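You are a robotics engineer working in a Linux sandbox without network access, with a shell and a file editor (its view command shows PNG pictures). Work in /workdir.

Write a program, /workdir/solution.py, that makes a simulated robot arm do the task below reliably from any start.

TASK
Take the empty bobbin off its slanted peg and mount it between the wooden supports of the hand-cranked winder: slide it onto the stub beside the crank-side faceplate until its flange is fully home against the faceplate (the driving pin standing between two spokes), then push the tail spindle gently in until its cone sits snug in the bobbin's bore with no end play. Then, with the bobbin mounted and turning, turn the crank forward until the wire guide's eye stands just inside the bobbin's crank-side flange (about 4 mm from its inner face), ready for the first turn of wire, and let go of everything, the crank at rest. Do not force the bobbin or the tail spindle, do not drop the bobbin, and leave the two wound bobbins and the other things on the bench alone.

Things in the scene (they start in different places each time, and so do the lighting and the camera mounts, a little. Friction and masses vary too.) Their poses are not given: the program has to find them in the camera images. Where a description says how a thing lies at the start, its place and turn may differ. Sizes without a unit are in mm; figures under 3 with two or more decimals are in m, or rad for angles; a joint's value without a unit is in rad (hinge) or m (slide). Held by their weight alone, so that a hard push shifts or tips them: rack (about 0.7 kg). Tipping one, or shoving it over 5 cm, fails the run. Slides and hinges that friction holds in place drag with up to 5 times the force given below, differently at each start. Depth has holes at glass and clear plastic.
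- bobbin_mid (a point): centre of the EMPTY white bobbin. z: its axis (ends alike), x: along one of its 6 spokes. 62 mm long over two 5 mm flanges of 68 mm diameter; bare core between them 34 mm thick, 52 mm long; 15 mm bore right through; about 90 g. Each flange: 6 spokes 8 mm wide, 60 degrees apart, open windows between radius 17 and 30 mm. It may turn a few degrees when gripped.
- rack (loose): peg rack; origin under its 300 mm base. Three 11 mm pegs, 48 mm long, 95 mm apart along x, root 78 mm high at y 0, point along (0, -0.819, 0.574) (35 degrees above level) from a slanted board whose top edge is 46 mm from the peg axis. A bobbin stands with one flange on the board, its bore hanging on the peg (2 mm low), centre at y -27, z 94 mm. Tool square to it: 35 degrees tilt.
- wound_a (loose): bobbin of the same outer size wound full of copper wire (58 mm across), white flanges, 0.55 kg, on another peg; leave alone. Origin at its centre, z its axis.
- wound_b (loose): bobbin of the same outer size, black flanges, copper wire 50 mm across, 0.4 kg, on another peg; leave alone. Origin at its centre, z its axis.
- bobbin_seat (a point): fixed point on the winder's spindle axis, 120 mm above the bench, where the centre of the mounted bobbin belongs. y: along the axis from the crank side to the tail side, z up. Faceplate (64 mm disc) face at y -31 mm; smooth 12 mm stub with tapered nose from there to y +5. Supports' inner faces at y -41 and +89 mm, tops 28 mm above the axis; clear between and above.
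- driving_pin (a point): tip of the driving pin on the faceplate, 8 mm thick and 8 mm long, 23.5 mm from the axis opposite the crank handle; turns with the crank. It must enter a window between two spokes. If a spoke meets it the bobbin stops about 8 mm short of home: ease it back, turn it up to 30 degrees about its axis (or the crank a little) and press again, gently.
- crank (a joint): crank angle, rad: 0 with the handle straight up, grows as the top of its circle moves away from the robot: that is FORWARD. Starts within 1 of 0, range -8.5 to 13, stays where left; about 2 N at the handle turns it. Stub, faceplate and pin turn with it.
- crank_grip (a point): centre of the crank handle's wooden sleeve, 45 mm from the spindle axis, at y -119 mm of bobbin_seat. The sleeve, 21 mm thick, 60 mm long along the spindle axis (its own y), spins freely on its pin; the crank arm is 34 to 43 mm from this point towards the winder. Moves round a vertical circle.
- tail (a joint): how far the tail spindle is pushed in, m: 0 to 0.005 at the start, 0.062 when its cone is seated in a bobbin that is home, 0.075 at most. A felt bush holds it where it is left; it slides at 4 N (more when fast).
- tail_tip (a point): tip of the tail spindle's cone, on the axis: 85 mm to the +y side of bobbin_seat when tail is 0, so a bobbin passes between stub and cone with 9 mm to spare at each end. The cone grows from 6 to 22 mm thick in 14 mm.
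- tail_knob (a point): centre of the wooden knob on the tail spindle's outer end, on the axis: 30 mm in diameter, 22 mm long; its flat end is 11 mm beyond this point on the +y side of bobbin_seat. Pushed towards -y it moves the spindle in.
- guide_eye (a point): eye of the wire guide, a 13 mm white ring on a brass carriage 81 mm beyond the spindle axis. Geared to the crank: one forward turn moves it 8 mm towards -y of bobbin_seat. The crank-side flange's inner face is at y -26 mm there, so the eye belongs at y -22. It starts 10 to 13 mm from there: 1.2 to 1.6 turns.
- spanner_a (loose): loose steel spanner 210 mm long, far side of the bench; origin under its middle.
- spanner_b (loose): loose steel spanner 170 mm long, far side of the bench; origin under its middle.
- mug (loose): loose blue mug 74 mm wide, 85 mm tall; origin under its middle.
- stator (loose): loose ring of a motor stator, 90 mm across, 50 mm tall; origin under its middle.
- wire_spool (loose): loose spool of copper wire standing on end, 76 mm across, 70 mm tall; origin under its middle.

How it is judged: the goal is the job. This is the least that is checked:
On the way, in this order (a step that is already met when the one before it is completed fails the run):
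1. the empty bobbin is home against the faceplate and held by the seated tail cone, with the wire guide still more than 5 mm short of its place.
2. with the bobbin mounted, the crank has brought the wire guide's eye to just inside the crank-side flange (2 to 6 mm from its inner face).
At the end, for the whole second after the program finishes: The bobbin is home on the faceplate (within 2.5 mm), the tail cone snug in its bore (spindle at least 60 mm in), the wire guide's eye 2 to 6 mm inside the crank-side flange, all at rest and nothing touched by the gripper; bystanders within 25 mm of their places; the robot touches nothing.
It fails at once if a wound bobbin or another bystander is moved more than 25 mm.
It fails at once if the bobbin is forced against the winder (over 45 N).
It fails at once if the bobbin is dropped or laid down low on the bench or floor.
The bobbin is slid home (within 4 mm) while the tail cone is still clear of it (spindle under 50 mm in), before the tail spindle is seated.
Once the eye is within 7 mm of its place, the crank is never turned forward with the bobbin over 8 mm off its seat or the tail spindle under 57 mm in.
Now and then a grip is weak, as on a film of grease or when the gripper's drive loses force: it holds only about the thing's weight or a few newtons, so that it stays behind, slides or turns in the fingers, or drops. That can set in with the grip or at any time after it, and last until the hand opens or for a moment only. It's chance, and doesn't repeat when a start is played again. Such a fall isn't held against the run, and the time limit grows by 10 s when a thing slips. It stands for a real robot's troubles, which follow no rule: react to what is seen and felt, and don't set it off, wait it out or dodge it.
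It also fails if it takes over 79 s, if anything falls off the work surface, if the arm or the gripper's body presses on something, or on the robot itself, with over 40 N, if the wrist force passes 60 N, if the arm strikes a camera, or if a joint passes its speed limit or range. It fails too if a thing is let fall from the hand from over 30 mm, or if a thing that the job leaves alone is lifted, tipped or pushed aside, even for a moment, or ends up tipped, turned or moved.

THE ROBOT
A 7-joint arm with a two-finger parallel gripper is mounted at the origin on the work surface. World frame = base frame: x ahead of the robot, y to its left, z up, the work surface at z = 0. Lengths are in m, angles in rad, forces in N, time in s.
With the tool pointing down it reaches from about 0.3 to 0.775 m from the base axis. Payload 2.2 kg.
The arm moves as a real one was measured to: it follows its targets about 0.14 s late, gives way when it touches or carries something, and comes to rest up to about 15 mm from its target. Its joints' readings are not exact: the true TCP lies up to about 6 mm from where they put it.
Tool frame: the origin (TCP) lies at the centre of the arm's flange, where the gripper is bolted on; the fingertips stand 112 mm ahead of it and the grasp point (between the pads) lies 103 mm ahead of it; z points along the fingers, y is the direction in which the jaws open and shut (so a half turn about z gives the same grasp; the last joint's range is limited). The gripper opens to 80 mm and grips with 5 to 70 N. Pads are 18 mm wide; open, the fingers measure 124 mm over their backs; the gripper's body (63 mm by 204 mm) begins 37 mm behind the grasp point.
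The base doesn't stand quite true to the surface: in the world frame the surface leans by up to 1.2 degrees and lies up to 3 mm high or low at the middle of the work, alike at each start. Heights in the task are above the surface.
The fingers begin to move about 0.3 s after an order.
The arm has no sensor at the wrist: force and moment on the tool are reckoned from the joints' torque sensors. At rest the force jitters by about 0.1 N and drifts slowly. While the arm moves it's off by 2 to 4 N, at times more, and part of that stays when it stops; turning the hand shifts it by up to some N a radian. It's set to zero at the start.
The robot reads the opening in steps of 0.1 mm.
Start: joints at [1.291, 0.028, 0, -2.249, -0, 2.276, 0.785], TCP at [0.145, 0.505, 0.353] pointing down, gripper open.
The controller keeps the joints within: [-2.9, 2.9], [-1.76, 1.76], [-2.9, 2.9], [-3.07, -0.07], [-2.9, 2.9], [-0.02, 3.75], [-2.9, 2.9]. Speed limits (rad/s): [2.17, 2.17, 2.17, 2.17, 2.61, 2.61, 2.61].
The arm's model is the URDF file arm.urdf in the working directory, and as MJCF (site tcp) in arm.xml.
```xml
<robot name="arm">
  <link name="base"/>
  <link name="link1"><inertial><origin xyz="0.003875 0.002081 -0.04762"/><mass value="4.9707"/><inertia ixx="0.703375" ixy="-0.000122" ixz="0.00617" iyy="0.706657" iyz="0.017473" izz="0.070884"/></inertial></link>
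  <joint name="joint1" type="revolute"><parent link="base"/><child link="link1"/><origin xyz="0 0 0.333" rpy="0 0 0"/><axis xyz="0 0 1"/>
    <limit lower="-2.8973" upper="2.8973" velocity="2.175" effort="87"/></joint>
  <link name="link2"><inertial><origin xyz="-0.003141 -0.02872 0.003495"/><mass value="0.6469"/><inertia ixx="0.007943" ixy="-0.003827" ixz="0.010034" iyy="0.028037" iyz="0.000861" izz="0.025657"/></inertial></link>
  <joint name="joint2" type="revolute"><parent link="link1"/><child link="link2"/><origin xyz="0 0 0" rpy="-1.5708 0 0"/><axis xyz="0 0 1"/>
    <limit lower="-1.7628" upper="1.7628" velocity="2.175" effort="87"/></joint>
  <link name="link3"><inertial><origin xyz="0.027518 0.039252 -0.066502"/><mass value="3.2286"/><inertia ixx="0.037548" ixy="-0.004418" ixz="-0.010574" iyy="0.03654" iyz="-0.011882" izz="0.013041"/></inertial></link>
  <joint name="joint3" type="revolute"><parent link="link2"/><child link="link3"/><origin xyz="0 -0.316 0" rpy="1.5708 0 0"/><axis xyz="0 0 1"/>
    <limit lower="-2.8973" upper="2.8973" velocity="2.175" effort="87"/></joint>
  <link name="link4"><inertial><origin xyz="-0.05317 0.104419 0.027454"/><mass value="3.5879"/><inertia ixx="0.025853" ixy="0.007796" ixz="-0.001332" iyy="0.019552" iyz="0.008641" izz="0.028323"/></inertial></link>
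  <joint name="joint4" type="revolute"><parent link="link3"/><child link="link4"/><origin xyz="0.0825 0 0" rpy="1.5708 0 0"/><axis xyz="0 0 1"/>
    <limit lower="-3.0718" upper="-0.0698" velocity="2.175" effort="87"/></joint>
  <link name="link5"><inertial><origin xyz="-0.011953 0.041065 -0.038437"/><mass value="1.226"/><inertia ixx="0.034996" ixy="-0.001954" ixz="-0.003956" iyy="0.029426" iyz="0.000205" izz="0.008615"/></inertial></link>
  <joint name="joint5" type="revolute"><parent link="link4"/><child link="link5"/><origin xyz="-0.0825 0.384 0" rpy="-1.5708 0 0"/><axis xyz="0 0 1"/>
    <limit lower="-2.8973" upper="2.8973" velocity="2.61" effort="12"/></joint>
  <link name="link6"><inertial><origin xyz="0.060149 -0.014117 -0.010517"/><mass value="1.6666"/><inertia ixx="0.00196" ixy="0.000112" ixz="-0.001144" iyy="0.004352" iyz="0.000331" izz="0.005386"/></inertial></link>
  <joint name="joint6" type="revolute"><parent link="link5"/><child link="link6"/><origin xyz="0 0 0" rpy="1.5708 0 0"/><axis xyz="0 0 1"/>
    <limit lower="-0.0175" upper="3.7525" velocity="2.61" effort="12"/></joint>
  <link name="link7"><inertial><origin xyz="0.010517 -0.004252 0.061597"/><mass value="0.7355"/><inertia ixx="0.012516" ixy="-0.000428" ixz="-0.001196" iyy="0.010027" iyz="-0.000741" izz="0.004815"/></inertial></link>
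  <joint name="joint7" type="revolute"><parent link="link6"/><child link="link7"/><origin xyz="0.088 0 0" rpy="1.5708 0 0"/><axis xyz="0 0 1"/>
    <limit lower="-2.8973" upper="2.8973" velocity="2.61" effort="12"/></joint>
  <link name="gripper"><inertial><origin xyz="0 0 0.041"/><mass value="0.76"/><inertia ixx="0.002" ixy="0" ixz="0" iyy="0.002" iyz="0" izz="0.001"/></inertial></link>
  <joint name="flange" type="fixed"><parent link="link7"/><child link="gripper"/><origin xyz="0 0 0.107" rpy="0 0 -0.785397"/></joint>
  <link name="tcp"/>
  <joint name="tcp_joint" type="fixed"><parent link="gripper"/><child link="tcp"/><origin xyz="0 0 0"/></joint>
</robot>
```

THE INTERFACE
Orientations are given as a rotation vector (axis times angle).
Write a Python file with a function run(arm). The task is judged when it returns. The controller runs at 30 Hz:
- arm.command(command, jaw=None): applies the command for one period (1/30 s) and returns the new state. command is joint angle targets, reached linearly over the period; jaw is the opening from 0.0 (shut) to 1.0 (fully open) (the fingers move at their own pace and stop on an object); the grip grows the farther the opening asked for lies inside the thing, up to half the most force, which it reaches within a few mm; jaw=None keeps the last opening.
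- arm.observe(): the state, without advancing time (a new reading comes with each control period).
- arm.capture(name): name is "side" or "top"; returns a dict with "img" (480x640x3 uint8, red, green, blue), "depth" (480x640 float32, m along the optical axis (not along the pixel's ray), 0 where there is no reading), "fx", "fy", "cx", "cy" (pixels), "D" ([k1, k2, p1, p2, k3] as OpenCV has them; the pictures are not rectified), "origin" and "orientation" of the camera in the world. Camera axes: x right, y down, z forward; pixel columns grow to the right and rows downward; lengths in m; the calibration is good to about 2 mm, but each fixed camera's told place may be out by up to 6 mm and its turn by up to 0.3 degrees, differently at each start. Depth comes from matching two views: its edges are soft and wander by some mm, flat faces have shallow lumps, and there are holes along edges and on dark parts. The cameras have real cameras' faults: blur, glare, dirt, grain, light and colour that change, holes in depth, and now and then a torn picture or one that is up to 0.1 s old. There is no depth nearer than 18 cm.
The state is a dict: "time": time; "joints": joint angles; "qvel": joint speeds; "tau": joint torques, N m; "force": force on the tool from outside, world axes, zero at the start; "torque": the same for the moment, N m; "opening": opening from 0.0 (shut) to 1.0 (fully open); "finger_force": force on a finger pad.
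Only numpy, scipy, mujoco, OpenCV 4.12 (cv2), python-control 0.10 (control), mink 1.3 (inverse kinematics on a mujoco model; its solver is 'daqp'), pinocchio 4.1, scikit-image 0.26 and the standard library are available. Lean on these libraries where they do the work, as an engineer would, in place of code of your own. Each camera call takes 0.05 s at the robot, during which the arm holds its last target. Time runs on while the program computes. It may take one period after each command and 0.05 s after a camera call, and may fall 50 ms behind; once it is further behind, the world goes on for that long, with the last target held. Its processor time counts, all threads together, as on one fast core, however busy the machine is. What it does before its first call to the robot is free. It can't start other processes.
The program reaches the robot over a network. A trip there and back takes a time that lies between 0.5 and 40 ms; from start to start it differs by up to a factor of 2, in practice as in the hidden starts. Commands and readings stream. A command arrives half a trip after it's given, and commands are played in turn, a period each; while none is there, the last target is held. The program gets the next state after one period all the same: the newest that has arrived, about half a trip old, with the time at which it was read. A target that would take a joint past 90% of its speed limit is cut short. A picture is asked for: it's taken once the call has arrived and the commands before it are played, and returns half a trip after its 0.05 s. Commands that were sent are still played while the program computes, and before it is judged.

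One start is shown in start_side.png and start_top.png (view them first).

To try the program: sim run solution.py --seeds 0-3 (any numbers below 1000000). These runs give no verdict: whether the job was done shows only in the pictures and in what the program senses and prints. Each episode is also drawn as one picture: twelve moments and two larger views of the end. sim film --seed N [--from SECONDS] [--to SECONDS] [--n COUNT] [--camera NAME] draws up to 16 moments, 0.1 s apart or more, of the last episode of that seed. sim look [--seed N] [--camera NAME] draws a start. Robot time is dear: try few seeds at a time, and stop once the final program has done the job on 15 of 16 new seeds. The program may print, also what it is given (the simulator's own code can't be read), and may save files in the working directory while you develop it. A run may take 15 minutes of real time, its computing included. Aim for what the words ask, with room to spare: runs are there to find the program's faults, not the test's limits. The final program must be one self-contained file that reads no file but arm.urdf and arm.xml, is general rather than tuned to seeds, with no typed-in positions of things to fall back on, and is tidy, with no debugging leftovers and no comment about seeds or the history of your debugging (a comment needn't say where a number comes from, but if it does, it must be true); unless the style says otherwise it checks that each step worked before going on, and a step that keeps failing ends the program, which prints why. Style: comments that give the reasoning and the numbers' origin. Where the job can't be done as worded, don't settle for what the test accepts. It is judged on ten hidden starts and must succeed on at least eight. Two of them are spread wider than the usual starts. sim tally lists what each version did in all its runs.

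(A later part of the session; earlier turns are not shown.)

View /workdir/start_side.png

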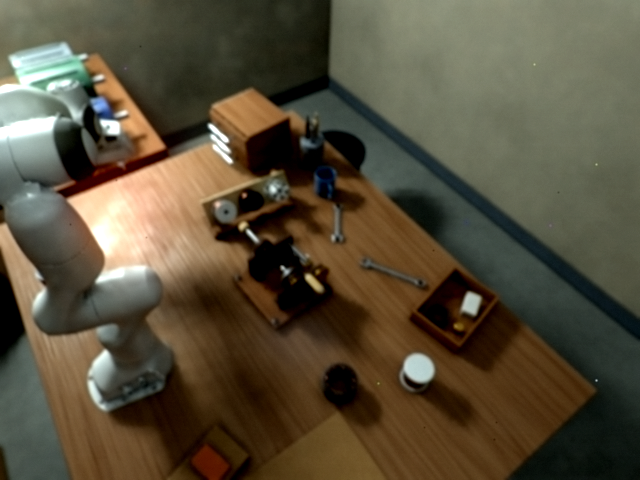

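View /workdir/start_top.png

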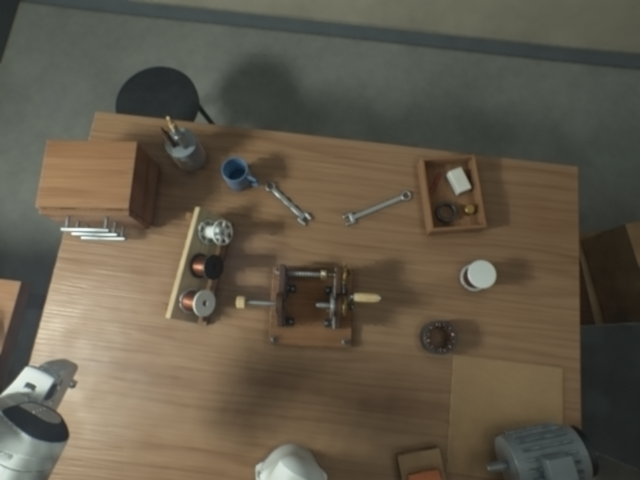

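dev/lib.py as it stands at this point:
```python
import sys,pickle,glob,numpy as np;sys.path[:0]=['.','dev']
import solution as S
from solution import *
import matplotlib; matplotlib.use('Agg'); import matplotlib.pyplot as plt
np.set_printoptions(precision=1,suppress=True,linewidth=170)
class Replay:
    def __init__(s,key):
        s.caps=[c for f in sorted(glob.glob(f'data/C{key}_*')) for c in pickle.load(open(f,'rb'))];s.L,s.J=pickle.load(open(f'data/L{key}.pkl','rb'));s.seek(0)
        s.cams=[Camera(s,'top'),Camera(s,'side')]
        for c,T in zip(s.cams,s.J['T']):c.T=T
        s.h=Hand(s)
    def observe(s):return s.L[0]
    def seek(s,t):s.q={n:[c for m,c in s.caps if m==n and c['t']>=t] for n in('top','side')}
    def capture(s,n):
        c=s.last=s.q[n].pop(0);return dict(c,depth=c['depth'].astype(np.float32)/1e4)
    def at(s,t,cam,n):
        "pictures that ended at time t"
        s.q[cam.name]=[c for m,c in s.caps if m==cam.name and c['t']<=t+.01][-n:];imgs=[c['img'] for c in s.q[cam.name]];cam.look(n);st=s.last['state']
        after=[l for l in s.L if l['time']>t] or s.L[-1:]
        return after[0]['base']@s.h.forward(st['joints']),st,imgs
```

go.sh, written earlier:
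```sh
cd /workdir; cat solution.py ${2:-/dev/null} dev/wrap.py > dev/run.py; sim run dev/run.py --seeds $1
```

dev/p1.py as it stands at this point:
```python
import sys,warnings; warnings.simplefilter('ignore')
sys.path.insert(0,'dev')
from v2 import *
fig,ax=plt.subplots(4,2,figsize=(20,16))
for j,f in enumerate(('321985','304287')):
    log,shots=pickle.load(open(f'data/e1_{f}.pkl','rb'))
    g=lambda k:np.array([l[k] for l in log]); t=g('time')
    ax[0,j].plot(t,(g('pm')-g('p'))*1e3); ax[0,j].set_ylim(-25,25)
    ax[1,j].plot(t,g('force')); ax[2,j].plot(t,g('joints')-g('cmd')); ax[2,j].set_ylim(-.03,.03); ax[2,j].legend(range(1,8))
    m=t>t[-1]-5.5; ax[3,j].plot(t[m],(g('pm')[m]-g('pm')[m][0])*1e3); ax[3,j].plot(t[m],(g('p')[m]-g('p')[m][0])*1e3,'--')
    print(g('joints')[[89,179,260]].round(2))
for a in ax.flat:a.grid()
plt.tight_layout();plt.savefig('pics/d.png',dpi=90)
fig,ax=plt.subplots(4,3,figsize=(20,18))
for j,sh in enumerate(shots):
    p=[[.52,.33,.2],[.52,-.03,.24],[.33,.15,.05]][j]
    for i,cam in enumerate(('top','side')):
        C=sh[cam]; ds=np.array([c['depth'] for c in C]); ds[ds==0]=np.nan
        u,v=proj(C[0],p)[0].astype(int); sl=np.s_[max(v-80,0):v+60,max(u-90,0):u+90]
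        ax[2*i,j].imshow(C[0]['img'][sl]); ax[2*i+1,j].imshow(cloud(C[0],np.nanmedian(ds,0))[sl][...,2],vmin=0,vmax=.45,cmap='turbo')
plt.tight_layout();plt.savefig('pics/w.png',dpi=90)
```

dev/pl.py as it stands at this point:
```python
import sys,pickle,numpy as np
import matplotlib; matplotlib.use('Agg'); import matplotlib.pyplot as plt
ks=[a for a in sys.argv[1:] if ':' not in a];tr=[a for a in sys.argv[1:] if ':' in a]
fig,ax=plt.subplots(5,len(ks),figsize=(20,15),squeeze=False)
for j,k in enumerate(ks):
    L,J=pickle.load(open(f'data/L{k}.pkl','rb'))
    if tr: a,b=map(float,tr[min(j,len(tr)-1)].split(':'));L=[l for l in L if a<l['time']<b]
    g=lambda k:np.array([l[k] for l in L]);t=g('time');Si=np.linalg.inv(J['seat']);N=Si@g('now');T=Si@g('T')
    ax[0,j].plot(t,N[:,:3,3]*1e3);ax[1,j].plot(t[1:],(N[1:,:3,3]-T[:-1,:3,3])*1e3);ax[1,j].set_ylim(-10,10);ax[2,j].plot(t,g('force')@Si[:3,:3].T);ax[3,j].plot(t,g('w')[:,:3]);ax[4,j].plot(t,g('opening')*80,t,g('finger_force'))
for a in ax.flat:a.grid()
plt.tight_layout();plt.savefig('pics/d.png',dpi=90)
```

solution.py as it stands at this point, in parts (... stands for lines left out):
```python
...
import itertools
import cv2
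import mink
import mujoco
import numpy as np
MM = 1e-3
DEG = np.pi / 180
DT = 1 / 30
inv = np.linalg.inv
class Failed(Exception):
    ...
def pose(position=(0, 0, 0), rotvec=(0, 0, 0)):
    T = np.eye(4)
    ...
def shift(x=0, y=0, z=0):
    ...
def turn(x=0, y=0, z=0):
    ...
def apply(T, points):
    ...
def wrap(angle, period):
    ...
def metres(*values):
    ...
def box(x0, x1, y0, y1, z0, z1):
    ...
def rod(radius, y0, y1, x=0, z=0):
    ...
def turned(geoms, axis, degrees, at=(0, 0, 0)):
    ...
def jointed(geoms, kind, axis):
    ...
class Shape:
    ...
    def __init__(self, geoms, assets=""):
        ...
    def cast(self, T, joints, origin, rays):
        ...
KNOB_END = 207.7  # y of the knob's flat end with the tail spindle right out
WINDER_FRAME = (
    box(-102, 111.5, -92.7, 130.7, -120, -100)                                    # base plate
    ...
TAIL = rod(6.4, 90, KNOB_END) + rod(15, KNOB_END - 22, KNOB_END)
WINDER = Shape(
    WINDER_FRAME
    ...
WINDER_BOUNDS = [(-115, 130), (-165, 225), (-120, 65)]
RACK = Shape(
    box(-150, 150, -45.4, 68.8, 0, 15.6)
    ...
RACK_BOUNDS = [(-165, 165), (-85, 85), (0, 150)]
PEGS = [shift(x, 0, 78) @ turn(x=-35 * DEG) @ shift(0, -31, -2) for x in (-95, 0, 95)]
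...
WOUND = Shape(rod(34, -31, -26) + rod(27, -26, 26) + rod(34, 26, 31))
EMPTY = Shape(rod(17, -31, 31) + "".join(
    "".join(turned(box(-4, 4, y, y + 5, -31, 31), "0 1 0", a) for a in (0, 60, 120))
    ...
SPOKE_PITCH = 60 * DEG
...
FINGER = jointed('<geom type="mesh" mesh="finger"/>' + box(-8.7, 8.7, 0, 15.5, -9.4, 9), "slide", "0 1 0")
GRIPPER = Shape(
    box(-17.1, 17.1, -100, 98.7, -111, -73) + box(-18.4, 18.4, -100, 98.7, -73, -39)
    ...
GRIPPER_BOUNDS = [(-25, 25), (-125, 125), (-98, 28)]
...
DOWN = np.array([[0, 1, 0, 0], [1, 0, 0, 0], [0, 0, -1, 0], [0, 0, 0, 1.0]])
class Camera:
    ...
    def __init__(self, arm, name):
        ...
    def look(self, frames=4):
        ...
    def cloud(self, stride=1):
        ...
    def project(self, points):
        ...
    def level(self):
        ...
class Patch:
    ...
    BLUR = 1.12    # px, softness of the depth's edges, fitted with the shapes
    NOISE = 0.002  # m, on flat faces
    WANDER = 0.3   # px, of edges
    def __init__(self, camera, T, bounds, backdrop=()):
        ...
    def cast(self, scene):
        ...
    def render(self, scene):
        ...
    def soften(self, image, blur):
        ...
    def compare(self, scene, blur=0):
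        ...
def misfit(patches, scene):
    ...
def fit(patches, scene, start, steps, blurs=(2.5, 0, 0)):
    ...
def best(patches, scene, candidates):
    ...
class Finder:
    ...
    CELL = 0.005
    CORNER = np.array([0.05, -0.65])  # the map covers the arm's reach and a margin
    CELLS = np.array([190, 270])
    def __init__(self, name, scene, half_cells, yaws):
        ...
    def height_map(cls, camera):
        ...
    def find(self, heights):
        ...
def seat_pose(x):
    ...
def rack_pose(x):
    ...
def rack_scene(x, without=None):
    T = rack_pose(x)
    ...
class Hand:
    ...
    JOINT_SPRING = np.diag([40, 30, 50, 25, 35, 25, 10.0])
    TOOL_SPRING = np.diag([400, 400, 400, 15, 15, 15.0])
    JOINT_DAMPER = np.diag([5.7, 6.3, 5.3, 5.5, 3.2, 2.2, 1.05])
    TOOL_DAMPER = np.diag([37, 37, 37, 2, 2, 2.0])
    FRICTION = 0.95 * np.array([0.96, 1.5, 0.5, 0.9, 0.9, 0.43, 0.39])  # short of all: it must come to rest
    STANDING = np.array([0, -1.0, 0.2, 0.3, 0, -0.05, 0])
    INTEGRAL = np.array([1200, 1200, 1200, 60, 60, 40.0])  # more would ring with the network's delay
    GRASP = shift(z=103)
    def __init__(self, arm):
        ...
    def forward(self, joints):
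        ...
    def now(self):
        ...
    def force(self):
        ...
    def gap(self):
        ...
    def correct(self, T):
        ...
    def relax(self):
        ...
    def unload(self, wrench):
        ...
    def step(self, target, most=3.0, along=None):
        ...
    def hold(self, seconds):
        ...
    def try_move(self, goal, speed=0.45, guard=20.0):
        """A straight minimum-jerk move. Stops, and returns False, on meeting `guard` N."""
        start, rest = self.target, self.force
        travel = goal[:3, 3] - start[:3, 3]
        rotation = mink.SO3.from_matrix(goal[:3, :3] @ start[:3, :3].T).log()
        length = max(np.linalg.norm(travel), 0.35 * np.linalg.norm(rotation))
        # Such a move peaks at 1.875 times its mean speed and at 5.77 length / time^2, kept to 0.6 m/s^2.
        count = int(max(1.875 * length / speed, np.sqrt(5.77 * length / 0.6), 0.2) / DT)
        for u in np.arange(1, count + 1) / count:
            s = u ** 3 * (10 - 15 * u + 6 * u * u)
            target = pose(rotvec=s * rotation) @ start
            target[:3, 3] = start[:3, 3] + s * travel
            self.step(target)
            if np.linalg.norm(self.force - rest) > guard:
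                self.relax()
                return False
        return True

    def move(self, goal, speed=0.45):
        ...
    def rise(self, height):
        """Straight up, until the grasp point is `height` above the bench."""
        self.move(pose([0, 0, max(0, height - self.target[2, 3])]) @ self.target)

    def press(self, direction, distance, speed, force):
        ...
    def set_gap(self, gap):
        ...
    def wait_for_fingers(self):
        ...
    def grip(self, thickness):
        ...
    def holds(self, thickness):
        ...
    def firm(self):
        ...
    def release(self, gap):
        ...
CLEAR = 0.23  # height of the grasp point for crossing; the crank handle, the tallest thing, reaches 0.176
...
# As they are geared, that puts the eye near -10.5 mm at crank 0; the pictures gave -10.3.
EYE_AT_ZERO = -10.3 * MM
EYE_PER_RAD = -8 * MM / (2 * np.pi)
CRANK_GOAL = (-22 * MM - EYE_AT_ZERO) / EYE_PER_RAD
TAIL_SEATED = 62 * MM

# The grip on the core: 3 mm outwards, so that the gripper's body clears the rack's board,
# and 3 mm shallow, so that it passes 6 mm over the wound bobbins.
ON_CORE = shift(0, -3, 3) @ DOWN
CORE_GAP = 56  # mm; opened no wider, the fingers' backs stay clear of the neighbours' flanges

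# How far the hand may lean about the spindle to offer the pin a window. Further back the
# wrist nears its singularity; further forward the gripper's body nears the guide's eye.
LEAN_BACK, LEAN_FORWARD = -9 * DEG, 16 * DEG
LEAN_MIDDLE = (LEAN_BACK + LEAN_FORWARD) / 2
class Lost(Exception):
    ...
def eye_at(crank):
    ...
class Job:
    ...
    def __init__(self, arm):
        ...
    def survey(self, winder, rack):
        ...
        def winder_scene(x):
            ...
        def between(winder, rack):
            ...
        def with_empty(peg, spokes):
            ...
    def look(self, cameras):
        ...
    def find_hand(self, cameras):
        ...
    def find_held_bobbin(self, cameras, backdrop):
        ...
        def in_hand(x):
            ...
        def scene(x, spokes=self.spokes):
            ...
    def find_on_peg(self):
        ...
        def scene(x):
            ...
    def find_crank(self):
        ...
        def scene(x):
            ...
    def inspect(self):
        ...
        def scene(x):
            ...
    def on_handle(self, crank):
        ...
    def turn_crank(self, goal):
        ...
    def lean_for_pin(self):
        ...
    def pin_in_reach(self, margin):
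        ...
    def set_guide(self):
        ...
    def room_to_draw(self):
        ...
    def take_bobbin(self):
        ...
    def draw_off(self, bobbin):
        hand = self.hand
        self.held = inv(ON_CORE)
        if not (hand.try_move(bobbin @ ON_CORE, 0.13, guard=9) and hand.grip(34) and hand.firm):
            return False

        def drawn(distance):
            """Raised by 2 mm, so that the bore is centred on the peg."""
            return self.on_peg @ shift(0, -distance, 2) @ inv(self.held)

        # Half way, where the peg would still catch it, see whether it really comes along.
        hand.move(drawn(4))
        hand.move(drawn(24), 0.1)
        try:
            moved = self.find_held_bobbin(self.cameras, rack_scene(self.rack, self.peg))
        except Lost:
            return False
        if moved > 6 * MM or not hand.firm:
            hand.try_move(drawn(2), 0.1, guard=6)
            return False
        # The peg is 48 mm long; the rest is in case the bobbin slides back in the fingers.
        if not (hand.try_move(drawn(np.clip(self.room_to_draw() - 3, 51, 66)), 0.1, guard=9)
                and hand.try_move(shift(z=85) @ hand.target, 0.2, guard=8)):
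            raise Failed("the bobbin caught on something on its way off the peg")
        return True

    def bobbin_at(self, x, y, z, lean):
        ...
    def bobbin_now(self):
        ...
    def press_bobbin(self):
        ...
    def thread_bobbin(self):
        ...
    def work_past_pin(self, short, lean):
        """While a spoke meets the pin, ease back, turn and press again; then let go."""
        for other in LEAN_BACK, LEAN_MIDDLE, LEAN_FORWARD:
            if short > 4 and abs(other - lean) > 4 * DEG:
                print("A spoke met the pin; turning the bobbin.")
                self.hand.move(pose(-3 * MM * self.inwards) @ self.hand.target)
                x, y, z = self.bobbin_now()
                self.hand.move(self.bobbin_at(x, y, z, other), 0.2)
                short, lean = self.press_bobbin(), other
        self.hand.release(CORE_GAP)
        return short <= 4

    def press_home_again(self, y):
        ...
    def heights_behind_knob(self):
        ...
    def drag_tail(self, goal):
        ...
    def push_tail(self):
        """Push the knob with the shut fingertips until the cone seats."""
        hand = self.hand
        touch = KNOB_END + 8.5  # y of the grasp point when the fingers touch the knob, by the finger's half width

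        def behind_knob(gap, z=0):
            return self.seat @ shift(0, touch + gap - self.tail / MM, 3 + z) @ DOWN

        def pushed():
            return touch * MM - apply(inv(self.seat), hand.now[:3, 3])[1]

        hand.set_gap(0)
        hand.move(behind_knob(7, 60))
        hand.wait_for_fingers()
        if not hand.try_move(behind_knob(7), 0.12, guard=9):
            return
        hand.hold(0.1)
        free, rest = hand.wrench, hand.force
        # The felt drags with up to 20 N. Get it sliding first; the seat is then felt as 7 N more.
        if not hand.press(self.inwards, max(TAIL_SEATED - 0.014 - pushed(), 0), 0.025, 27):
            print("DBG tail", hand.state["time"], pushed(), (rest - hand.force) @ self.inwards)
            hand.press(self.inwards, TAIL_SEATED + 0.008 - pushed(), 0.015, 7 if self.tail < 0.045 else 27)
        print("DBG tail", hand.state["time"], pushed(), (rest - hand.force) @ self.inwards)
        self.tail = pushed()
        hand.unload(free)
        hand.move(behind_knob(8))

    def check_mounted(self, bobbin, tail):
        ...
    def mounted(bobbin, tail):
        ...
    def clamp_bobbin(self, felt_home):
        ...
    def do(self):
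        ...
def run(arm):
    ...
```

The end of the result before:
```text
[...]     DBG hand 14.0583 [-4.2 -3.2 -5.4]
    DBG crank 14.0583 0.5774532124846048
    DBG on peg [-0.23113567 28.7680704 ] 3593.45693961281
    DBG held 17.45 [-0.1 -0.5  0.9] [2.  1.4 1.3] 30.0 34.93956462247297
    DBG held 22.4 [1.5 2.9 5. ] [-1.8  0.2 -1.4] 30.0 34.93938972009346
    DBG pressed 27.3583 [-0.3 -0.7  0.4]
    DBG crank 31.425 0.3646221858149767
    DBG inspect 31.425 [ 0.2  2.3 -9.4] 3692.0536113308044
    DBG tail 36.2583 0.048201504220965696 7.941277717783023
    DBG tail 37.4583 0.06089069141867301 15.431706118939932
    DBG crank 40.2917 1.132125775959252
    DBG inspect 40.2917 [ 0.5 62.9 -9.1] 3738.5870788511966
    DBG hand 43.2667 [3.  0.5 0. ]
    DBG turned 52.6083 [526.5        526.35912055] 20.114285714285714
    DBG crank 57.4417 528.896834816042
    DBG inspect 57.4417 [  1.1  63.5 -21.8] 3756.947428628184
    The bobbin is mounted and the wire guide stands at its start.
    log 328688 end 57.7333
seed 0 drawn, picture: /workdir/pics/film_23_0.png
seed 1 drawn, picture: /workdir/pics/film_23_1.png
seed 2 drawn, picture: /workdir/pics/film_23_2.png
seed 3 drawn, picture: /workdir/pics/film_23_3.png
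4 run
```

```bash
cd /workdir; python dev/pl.py 321985 304287
```

View /workdir/pics/d.png

View /workdir/pics/film_23_0.png

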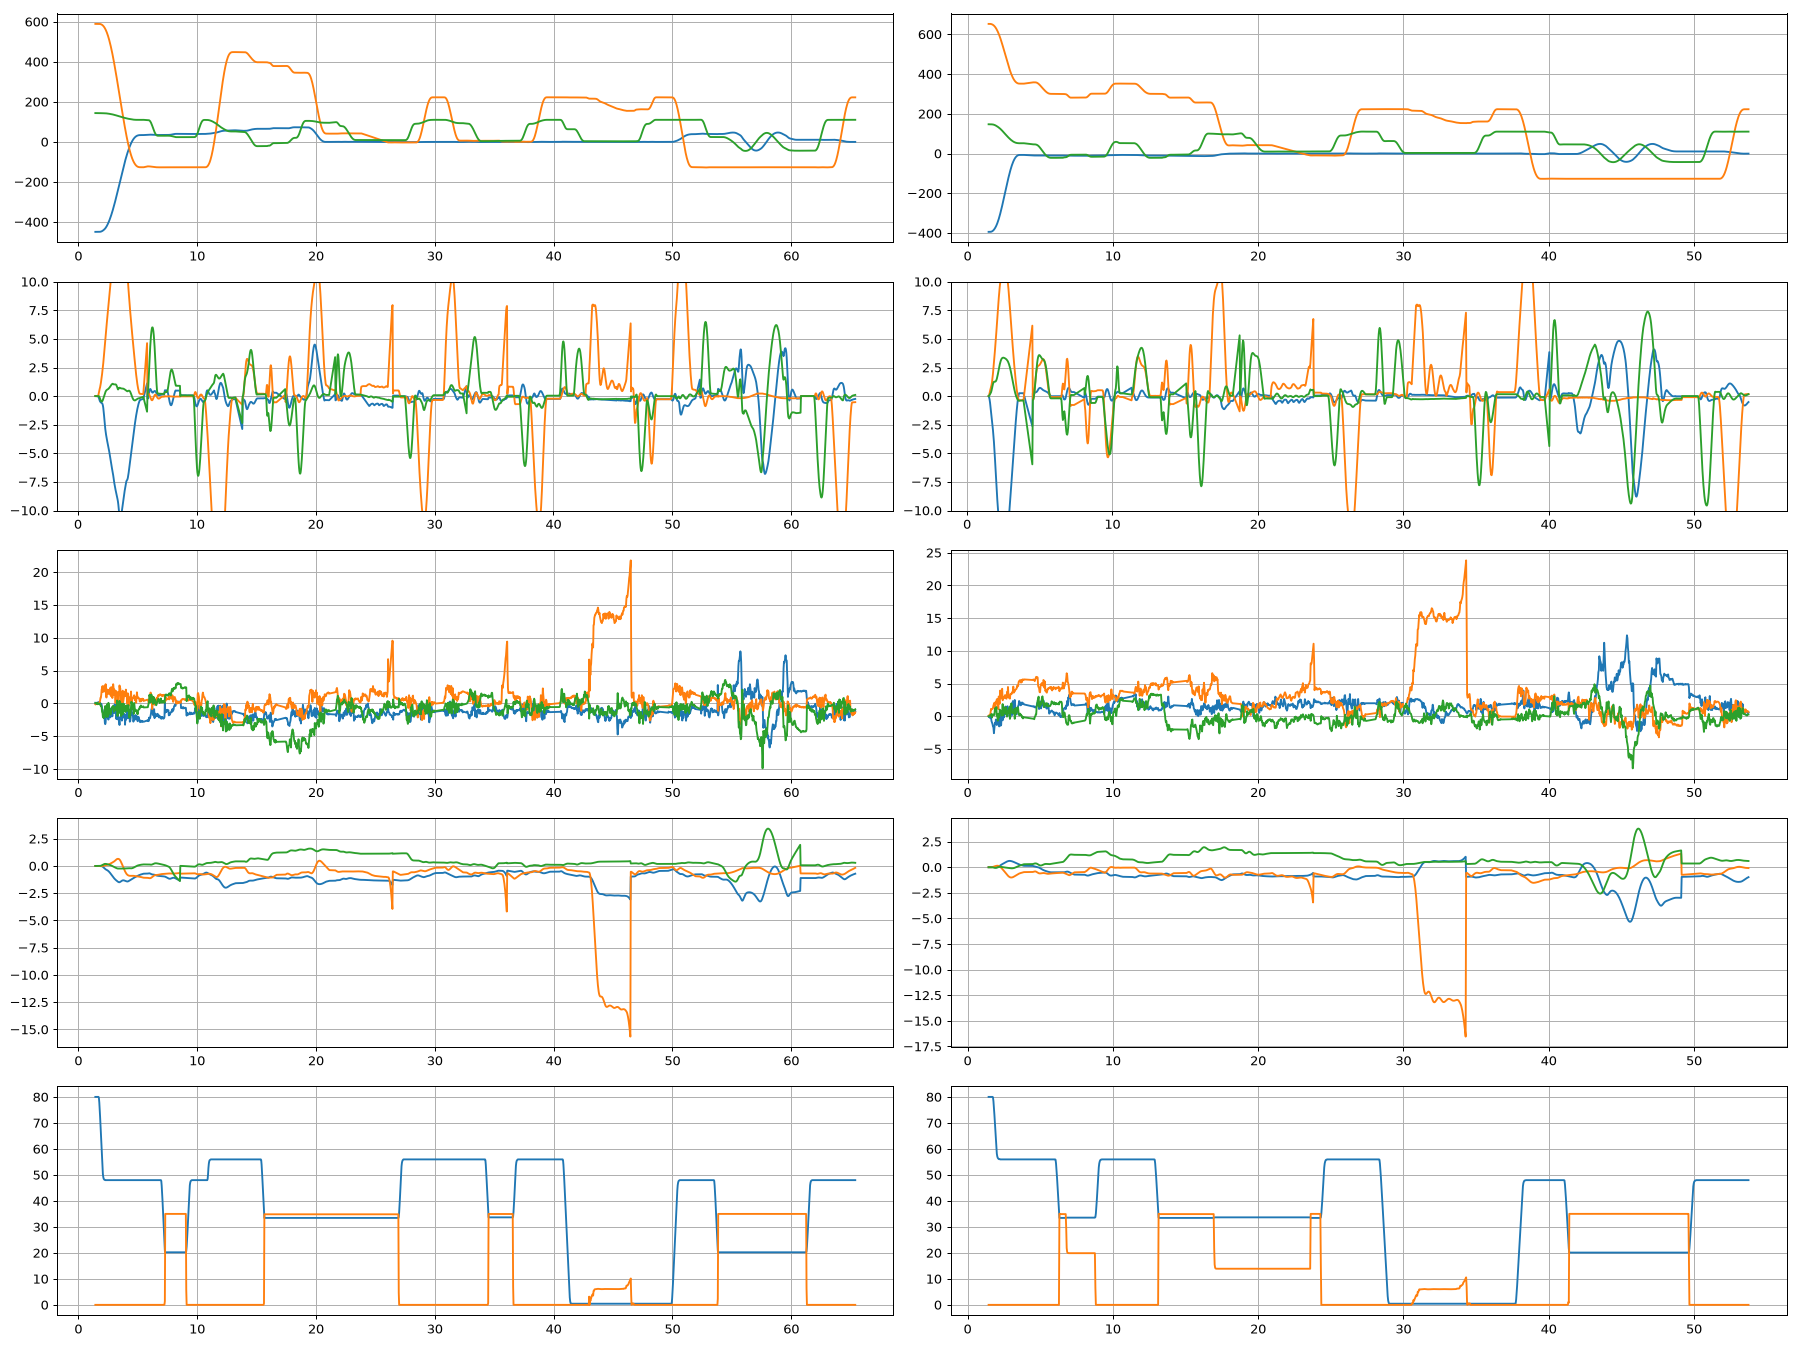

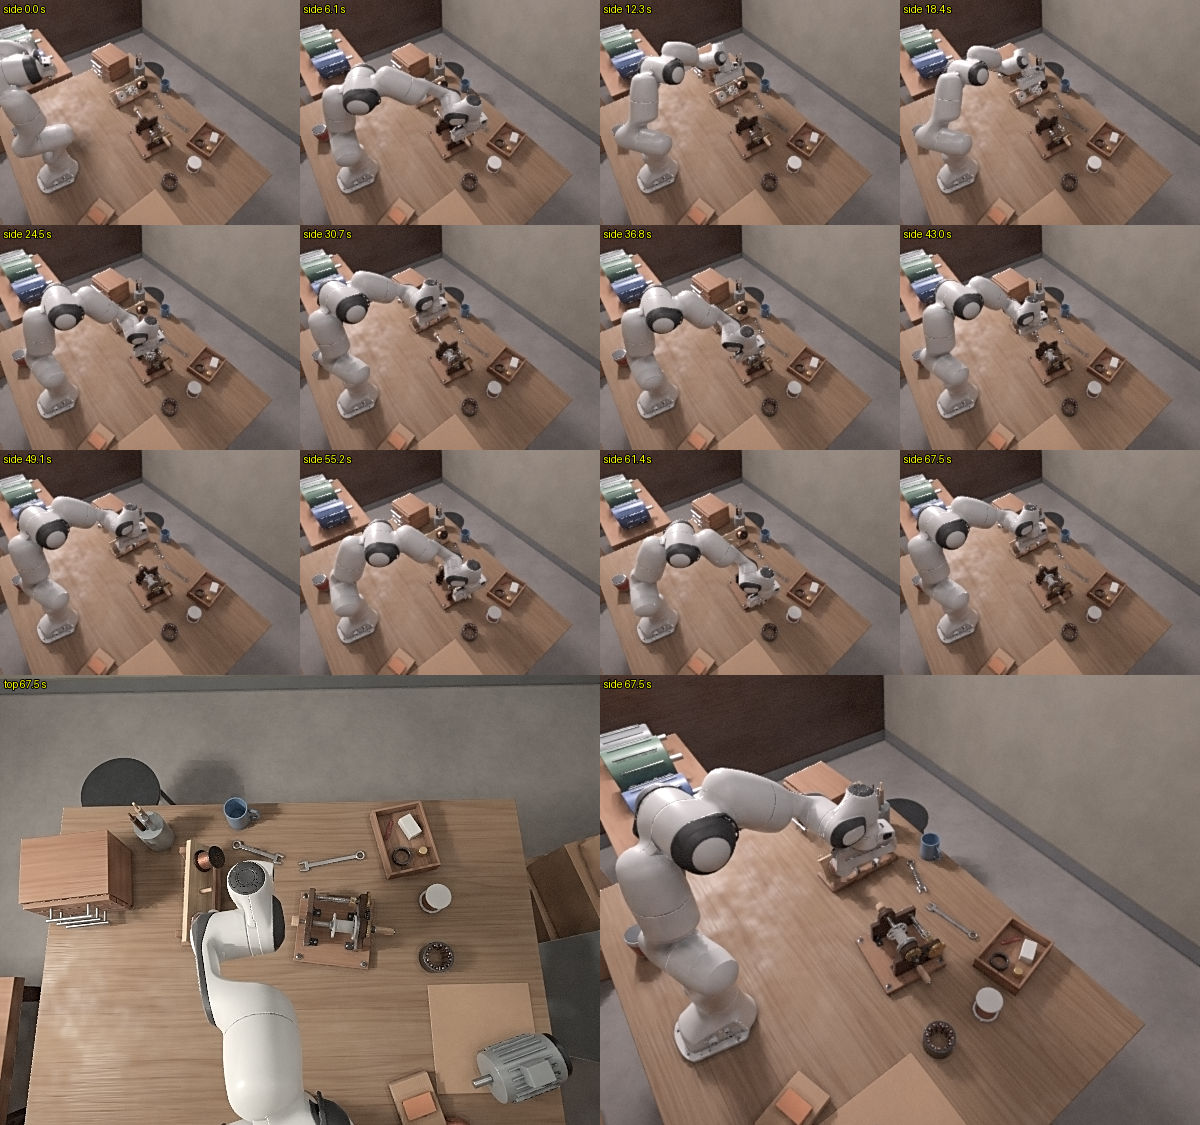

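```bash
cd /workdir; cat > dev/eye.py <<'E'
from lib import *
ks=sys.argv[1:];fig,ax=plt.subplots(1,3,figsize=(20,8));A=[];B=[]
for k in ks:
    r=Replay(k);c=r.cams[0];T=r.J['seat'];im=np.median([x['img'] for n,x in r.caps if n=='top'][-3:],0).astype(np.float32)
    def rect(P):
        uv=(c.project(apply(T,P.reshape(-1,3)*MM))-[120,100]).reshape(*P.shape[:2],2).astype(np.float32);return cv2.remap(im,uv[...,0],uv[...,1],cv2.INTER_CUBIC)
    Y,X=np.meshgrid(np.arange(-60,50,.25),np.arange(-45,100,.25));v=rect(np.dstack([X,Y,0*X+3*(X>60)]));A.append(v/v.mean())
    b=v[...,2];m=(abs(X-81)<9)&(abs(Y+22)<10);w=np.maximum(b-(.65*b[m].max()+.35*np.median(b[m])),0)*m;eye=(w*Y).sum()/w.sum()
    y=np.arange(-60,50,.25);a=np.radians(np.arange(-40,41,4));Yy,Aa=np.meshgrid(y,a);p=rect(np.dstack([34*np.sin(Aa),Yy,34*np.cos(Aa)]))[...,2].mean(0);B.append(p/p.mean())
    print(k,'eye %.1f'%eye,'x %.1f'%((w*X).sum()/w.sum()),'seat y',T[1,3].round(3))
v=np.mean(A,0);ax[0].imshow(np.clip(v/v.max(),0,1),origin='lower',extent=(-60,50,-45,100));ax[0].axvline(-26,lw=.5);ax[0].axvline(26,lw=.5);ax[0].axvline(-22,c='r',lw=.5)
ax[1].plot(y,np.array(B).T);ax[1].plot(y,np.mean(B,0),'k');[ax[1].axvline(q) for q in(-28.5,28.5)];ax[2].plot(y,v[504]);ax[2].axvline(-22)
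plt.tight_layout();plt.savefig('pics/w.png',dpi=90)
E
python dev/eye.py 321985 304287 315669 328688
cat > dev/touch.py <<'E'

def _do(self):
    h=self.hand
    def touch(T,name):
        h.move(T@shift(z=-22));h.hold(.3);f=h.wrench;d=T[:3,2];h.press(d,.04,.012,4);print(name,'fingertip contact offset along tool z',np.round(apply(inv(T),h.now[:3,3])/MM,1));h.unload(f);h.move(T@shift(z=-60))
    h.set_gap(56);h.move(self.on_peg@shift(z=90)@ON_CORE);self.find_hand(self.cameras);h.set_gap(0);h.wait_for_fingers()
    touch(self.on_peg@shift(0,39,48+9)@DOWN,'board')
    h.set_gap(48);h.move(self.seat@shift(0,60,110)@DOWN);self.find_hand([self.side]);h.set_gap(0);h.wait_for_fingers()
    touch(self.seat@shift(0,98,28+9)@DOWN,'support')
Job.do=_do
E
mkdir -p keep; cp data/[LC]3* keep/; bash dev/go.sh 8-9 dev/touch.py
```

View /workdir/pics/w.png

```text
321985 eye -23.3 x 75.5 seat y -0.145
304287 eye -22.9 x 80.7 seat y -0.099
315669 eye -13.0 x 76.5 seat y -0.131
328688 eye -19.6 x 80.5 seat y -0.152
seed 8: ran (18.51 s, 0.88 s of it while the program computed)
  peaks (forces smoothed over 0.04 s; joint_speed as a share of its limit): {'wrist_N': 7.17, 'joint_speed': 0.72}
  printed:
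    DBG survey [ 477. -137.    5.  -51.    5.] [527. 246.  -8.] 2 32.0 room 1000.0 behind -inf
    DBG hand 4.4833 [-3.1 -2.6 -2.7]
    board fingertip contact offset along tool z [ 0.6  0.1 -0.1]
    DBG hand 12.2333 [2.5 1.5 3.2]
    support fingertip contact offset along tool z [-0.4  0.1 -1.5]
    The bobbin is mounted and the wire guide stands at its start.
    log 336277 end 17.1917
seed 9: ran (17.64 s, 0.54 s of it while the program computed)
  peaks (forces smoothed over 0.04 s; joint_speed as a share of its limit): {'wrist_N': 5.85, 'joint_speed': 0.46}
  printed:
    DBG survey [ 594. -113.    5.  -43.   -0.] [490. 262.   6.] 1 28.0 room 1000.0 behind -inf
    DBG hand 3.95 [-1.3  8.4 -5.4]
    board fingertip contact offset along tool z [ 0.2  0.1 -0.7]
    DBG hand 11.4417 [3.9 0.3 1.5]
    support fingertip contact offset along tool z [ 0.   0.2 -2.4]
    The bobbin is mounted and the wire guide stands at its start.
    log 314609 end 16.325
seed 8 drawn, picture: /workdir/pics/film_25_8.png
seed 9 drawn, picture: /workdir/pics/film_25_9.png
2 run
```

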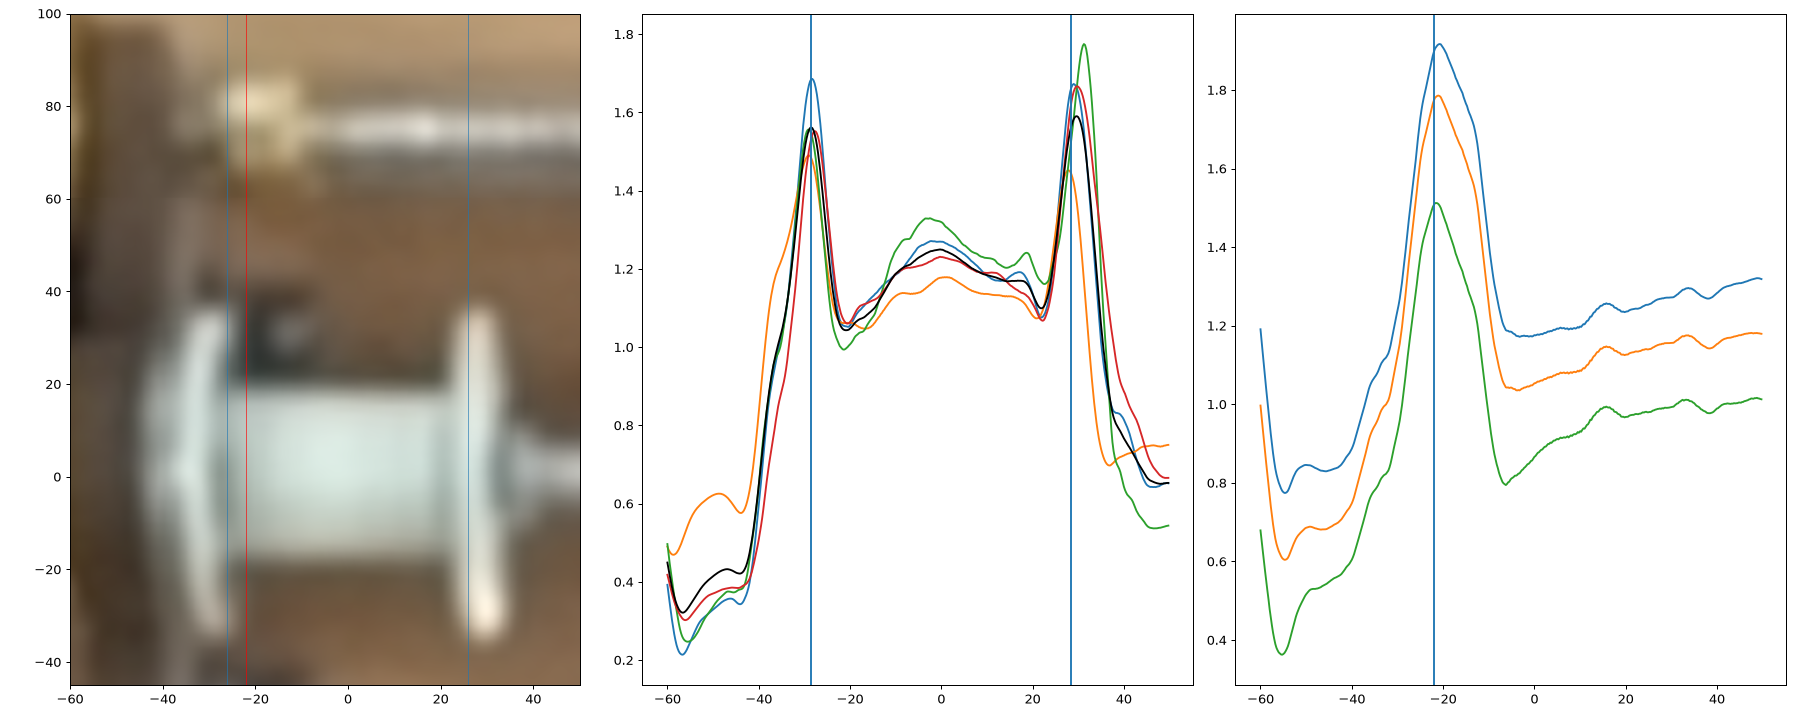

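```bash
cd /workdir; cat >> dev/eye.py <<'E'
n=len(A);fig,ax=plt.subplots((n+7)//8,min(n,8),figsize=(20,5*((n+7)//8)+1),squeeze=False)
for a,v,k in zip(ax.flat,A,ks):a.imshow(np.clip(v/v.max()*1.2,0,1),origin='lower',extent=(-60,50,-45,100));a.plot([-22,-22],[88,100],'r');a.plot([-26,-26],[40,60],'c');a.set_xlim(-60,15);a.set_ylim(0,100);a.set_title(k)
plt.tight_layout();plt.savefig('pics/d.png',dpi=90)
E
python dev/eye.py 321985 304287 315669 328688 >/dev/null; sim film --seed 0 --from 26.2 --to 29 --n 9 --camera side
```

View /workdir/pics/d.png

```text
picture: /workdir/pics/part_0_0.png
```

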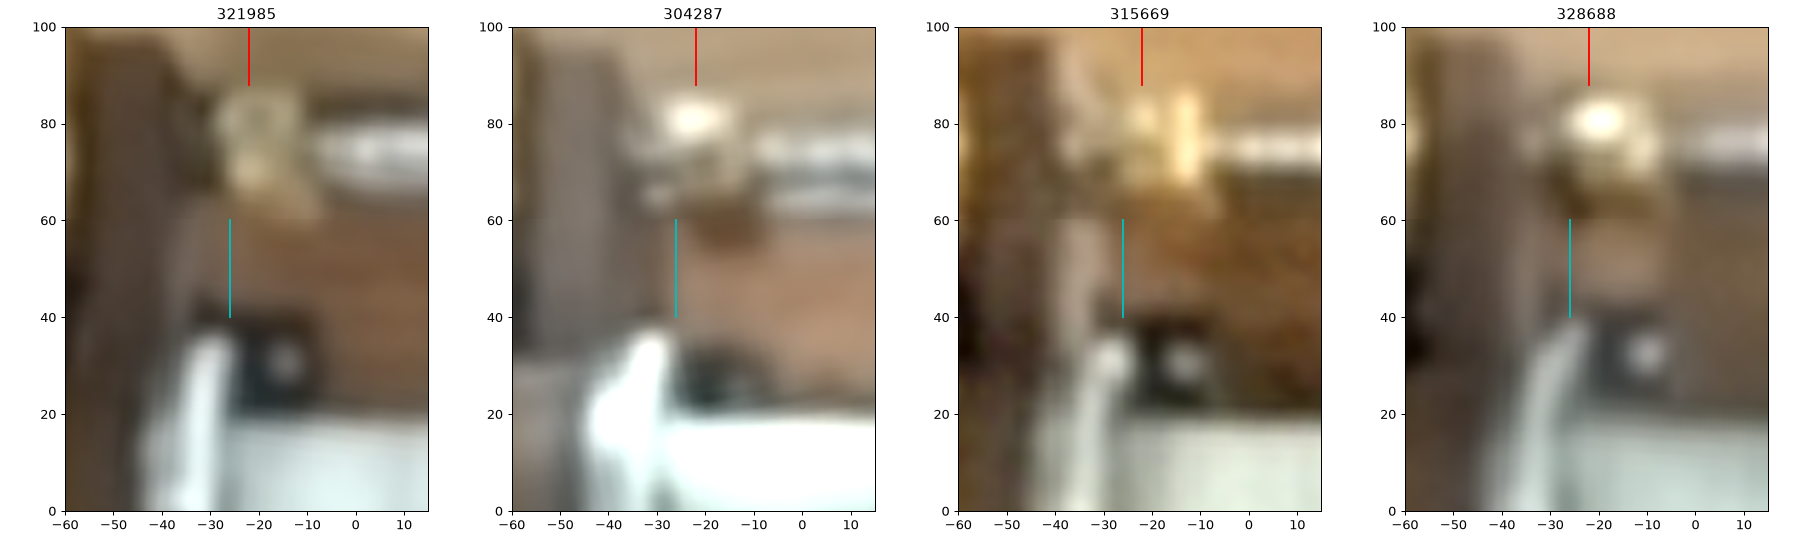

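```bash
cd /workdir; cat > dev/ed.py <<'E'
s=open('solution.py').read()
def rep(a,b):
    global s
    assert s.count(a)==1,(s.count(a),a)
    s=s.replace(a,b)
def save(): open('solution.py','w').write(s)
E
python - <<'E'
exec(open('dev/ed.py').read())
rep('kept to 0.6 m/s^2','kept to 0.8 m/s^2');rep('5.77 * length / 0.6','5.77 * length / 0.8')
rep('''        self.move(pose([0, 0, max(0, height - self.target[2, 3])]) @ self.target)''','''        if self.target[2, 3] < height:
            self.move(pose([0, 0, height - self.target[2, 3]]) @ self.target)''')
rep('''and 3 mm shallow, so that it passes 6 mm over the wound bobbins.
ON_CORE = shift(0, -3, 3) @ DOWN''','''and 1.5 mm shallow, so that it passes 4.5 mm over the wound bobbins.
ON_CORE = shift(0, -3, 1.5) @ DOWN''')
rep('''        self.hand.release(CORE_GAP)
        return short <= 4''','''        # Set it down on the stub first: dropped through the bore's play, it can rock its way out again.
        self.hand.move(shift(z=-2.5) @ self.hand.target)
        self.hand.release(CORE_GAP)
        return short <= 4''')
rep('''        hand.move(behind_knob(7, 60))
        hand.wait_for_fingers()
''','''        hand.move(behind_knob(7, 60))
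''')
rep('hand.move(drawn(24), 0.1)','hand.move(drawn(24), 0.1)')
save()
E
sed -i 's/(N\[1:,:3,3\]-T\[:-1,:3,3\])/(N[2:,:3,3]-T[:-2,:3,3])/; s/ax\[1,j\].plot(t\[1:\]/ax[1,j].plot(t[2:]/' dev/pl.py
bash dev/go.sh 5-7; bash dev/go.sh 10-12
```

```text
seed 5: ran (54.58 s, 2.57 s of it while the program computed)
  peaks (forces smoothed over 0.04 s; joint_speed as a share of its limit): {'wrist_N': 15.96, 'joint_speed': 0.69}
  printed:
    DBG survey [441. -54.  -3.  21.  -8.] [498. 241. -34.] 2 30.0 room 1000.0 behind 0.10031593564701069
    DBG hand 5.575 [-1.5  3.   2.6]
    DBG turned 8.5083 [3.28831231 3.71509421] 20.114285714285714
    DBG hand 12.5583 [-2.6  0.2 -3.3]
    DBG crank 12.5583 2.585552086617244
    DBG on peg [-0.13250522 28.83283398] 3473.3266531514437
    DBG held 15.9417 [-0.2  0.5  1.8] [0.7 1.8 0.2] 29.0 22.125026708235964
    DBG held 19.7917 [ 0.4 -0.9  4.5] [-0.8  3.4 -3.2] 29.0 22.125557029503398
    DBG pressed 24.875 [-0.5 -5.5  0.3]
    DBG crank 28.8583 2.820658107875976
    DBG inspect 28.8583 [ -0.2  -3.1 -13.7] 3239.056422630518
    DBG tail 33.2333 0.04836466762619401 8.49879796437931
    DBG tail 34.4333 0.0616893446864506 16.103116702503364
    DBG crank 37.05 3.050877198989765
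    DBG inspect 37.05 [ -0.3  60.8 -13.8] 3175.995837985145
    DBG hand 39.5083 [ 2.4  0.3 -2.4]
    DBG turned 48.6917 [526.5        525.80558653] 20.114285714285714
    DBG crank 52.9417 526.7137039832403
    DBG inspect 52.9417 [ -0.2  61.1 -24.9] 3119.979334430631
    The bobbin is mounted and the wire guide stands at its start.
    log 314323 end 53.225
seed 6: ran (54.32 s, 2.0 s of it while the program computed)
  peaks (forces smoothed over 0.04 s; joint_speed as a share of its limit): {'wrist_N': 18.17, 'joint_speed': 0.56}
  printed:
    DBG survey [536. -80.  -2.  44.   1.] [482. 383.   3.] 2 30.0 room 1000.0 behind -inf
    DBG hand 5.3167 [1.5 5.9 1.9]
    DBG turned 8.25 [63.16315931 62.61174172] 20.114285714285714
    DBG hand 13.175 [-5.3 -3.3 -4.1]
    DBG crank 13.175 62.71665774532596
    DBG on peg [ 0.47255409 30.92031786] 3200.5217033908484
    DBG held 16.4833 [0.1 0.6 0.9] [1.7 2.4 1.5] 30.0 34.88307370338589
    DBG held 20.7333 [2.9 1.1 4.3] [-1.8  2.7 -3.8] 30.0 34.88191172713414
    DBG pressed 25.5417 [-1.   1.  -0.3]
    DBG crank 29.4667 63.02925876671581
    DBG inspect 29.4667 [  0.8   2.2 -11.4] 3152.0313168852917
    DBG tail 33.9167 0.048475391873901846 11.945175803756825
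    DBG tail 34.95 0.06015603169622588 19.04583805799816
    DBG crank 37.5083 63.09251213183954
    DBG inspect 37.5083 [  0.3  61.6 -12.2] 3278.40717064017
    DBG hand 39.9083 [ 2.7  1.8 -1.2]
    DBG turned 48.4917 [526.5        527.15042183] 20.114285714285714
    DBG crank 52.6833 529.332519759989
    DBG inspect 52.6833 [  0.2  61.9 -22. ] 3288.3555483082237
    The bobbin is mounted and the wire guide stands at its start.
    log 341464 end 52.9583
seed 7: ran (53.65 s, 2.16 s of it while the program computed)
  peaks (forces smoothed over 0.04 s; joint_speed as a share of its limit): {'wrist_N': 22.17, 'joint_speed': 0.49}
  printed:
    DBG survey [515.  -7.  -4. -26.   5.] [517. 331.  21.] 0 28.0 room 1000.0 behind -inf
    DBG hand 5.1667 [-2.1  4.5  0.2]
    DBG turned 8.2167 [1.27664587 0.80953726] 20.114285714285714
    DBG hand 12.4167 [-4.5 -2.  -1.5]
    DBG crank 12.4167 -0.7459484315265903
    DBG on peg [-0.59728904 28.75092443] 3441.5792449223463
    DBG held 15.8167 [-0.3 -0.3  1.9] [ 2.   3.3 -1. ] 29.0 34.892197852022946
    DBG held 19.525 [0.1 1.9 4.8] [-2.6  0.6  1. ] 29.0 34.89278317429125
    DBG pressed 24.2583 [-0.8 -2.2  1. ]
    DBG crank 28.1833 -0.7572250747657222
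    DBG inspect 28.1833 [  0.6   3.6 -11.8] 3197.029227262199
    DBG tail 32.4917 0.04883525551133014 14.724765221419974
    DBG tail 33.7583 0.061791769209585734 22.42091962011102
    DBG crank 36.325 -0.7504751350177604
    DBG inspect 36.325 [  0.2  62.5 -11.3] 3130.7941552831144
    DBG hand 38.7083 [ 4.3  0.2 -4.6]
    DBG turned 47.875 [526.5        526.15323434] 20.22360248447205
    DBG crank 52.075 527.0062656770425
    DBG inspect 52.075 [  0.3  62.8 -23.2] 3104.3029924202256
    The bobbin is mounted and the wire guide stands at its start.
    log 301229 end 52.3417
seed 5 drawn, picture: /workdir/pics/film_28_5.png
seed 6 drawn, picture: /workdir/pics/film_28_6.png
seed 7 drawn, picture: /workdir/pics/film_28_7.png
3 run
seed 10: ran (56.44 s, 2.52 s of it while the program computed)
  peaks (forces smoothed over 0.04 s; joint_speed as a share of its limit): {'wrist_N': 20.22, 'joint_speed': 0.56}
  printed:
    DBG survey [ 541. -182.   -1.  -38.    1.] [488. 211.  -3.] 2 31.0 room 1000.0 behind -inf
    DBG hand 6.2333 [0.4 6.3 1.2]
    DBG turned 9.1833 [-55.41124316 -54.19149839] 20.114285714285714
    DBG hand 13.8583 [-4.1 -0.3 -2.5]
    DBG crank 13.8583 -55.81959162016446
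    DBG on peg [ 0.4531226  30.43320047] 3196.9352790300436
    DBG held 17.2417 [0.4 0.4 0.6] [1.9 1.2 3.6] 30.0 34.93094355566427
    DBG held 21.1083 [ 2.2 -0.   2.9] [-0.7  4.6 -0.6] 30.0 34.93205812177621
    DBG pressed 25.8583 [-0.4  1.  -0.4]
    DBG crank 29.8333 -55.78163249380253
    DBG inspect 29.8333 [  1.2   2.4 -10.9] 3321.9942318757967
    DBG tail 34.3 0.04812839349966802 11.312714102660593
    DBG tail 35.6333 0.06279705079512837 18.696269420373326
    DBG crank 38.2417 -55.9413323659074
    DBG inspect 38.2417 [  1.   62.7 -10.6] 3405.6509948371167
    DBG hand 40.6833 [ 1.4 -0.2 -0.3]
    DBG turned 50.7333 [526.5        525.79235802] 20.114285714285714
    DBG crank 54.975 528.7006690618742
    DBG inspect 54.975 [  1.2  62.4 -23.5] 3515.643532103568
    The bobbin is mounted and the wire guide stands at its start.
    log 340997 end 55.1333
seed 11: ran (56.08 s, 3.02 s of it while the program computed)
  peaks (forces smoothed over 0.04 s; joint_speed as a share of its limit): {'wrist_N': 20.89, 'joint_speed': 0.52}
  printed:
    DBG survey [ 563. -158.   -7.   46.    1.] [546. 293. -32.] 1 31.0 room 1000.0 behind -inf
    DBG hand 6.25 [-0.3  3.5  0.9]
    DBG turned 9.2 [64.27468824 63.44824996] 20.22360248447205
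    DBG hand 14.075 [-6.3 -0.5 -2. ]
    DBG crank 14.075 63.69095193151561
    DBG on peg [-0.27098478 31.5789469 ] 3368.7811580349767
    DBG held 17.5333 [-0.   0.7  1.2] [1.3 2.4 0.3] 30.0 34.895961137954146
    DBG held 21.8583 [3.3 0.8 3.4] [-0.5  1.  -0. ] 30.0 34.89567130571231
    DBG pressed 26.85 [-0.6  0.  -0.1]
    DBG crank 30.7917 62.98791937687685
    DBG inspect 30.7917 [ -0.7   2.5 -12. ] 3264.3084660168424
    DBG tail 35.2083 0.04830720886721157 13.489330341090783
    DBG tail 36.5083 0.06156496875659087 20.83728909441743
    DBG crank 39.0833 62.37188396216145
    DBG inspect 39.0833 [ -0.2  64.3 -10.8] 3378.1675900590526
    DBG hand 41.5333 [ 3.1 -0.8 -1.1]
    DBG turned 50.15 [526.5        527.48520213] 20.22360248447205
    DBG crank 54.35 529.6667027248601
    DBG inspect 54.35 [  0.2  63.8 -21.4] 3362.7323615286878
    The bobbin is mounted and the wire guide stands at its start.
    log 311151 end 54.6917
seed 12: ran (54.23 s, 2.12 s of it while the program computed)
  peaks (forces smoothed over 0.04 s; joint_speed as a share of its limit): {'wrist_N': 17.42, 'joint_speed': 0.5}
  printed:
    DBG survey [520.  48.  -5. -41.  -4.] [534. 352.  -1.] 0 29.0 room 1000.0 behind 0.09397673689884867
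    DBG hand 4.8167 [-4.2  8.1 -0.7]
    DBG turned 7.7167 [-57.23385256 -56.58802167] 20.114285714285714
    DBG hand 11.9833 [-2.6 -1.2 -1.7]
    DBG crank 11.9833 -55.868814229804435
    DBG on peg [ 0.31747396 29.86795355] 3530.5574863130923
    DBG held 15.3583 [-0.4  0.2  2.2] [-0.9  3.8 -3.7] 30.0 34.942446132190526
    DBG held 18.9167 [ 0.6 -0.8  5.4] [1.4 2.8 1. ] 30.0 34.94142775889486
    DBG pressed 23.825 [-1.2 -1.4  0.5]
    DBG crank 27.7583 -55.347108108021004
    DBG inspect 27.7583 [ 2.   0.2 -9.1] 3247.797507590145
    DBG tail 32.0667 0.04836361067538189 8.2223904876733
    DBG tail 33.4333 0.0632101187043973 15.855151268116886
    DBG crank 36.0 -54.76542791223086
    DBG inspect 36.0 [  0.7  62.8 -10.2] 3034.622510901325
    DBG hand 38.3583 [ 2.1  1.5 -4.5]
    DBG turned 48.3417 [526.5       525.8960131] 20.22360248447205
    DBG crank 52.5417 524.0890094617332
    DBG inspect 52.5417 [  0.9  62.9 -21.2] 3168.009550276176
    The bobbin is mounted and the wire guide stands at its start.
    log 323937 end 52.8667
seed 10 drawn, picture: /workdir/pics/film_31_10.png
seed 11 drawn, picture: /workdir/pics/film_31_11.png
seed 12 drawn, picture: /workdir/pics/film_31_12.png
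3 run
```

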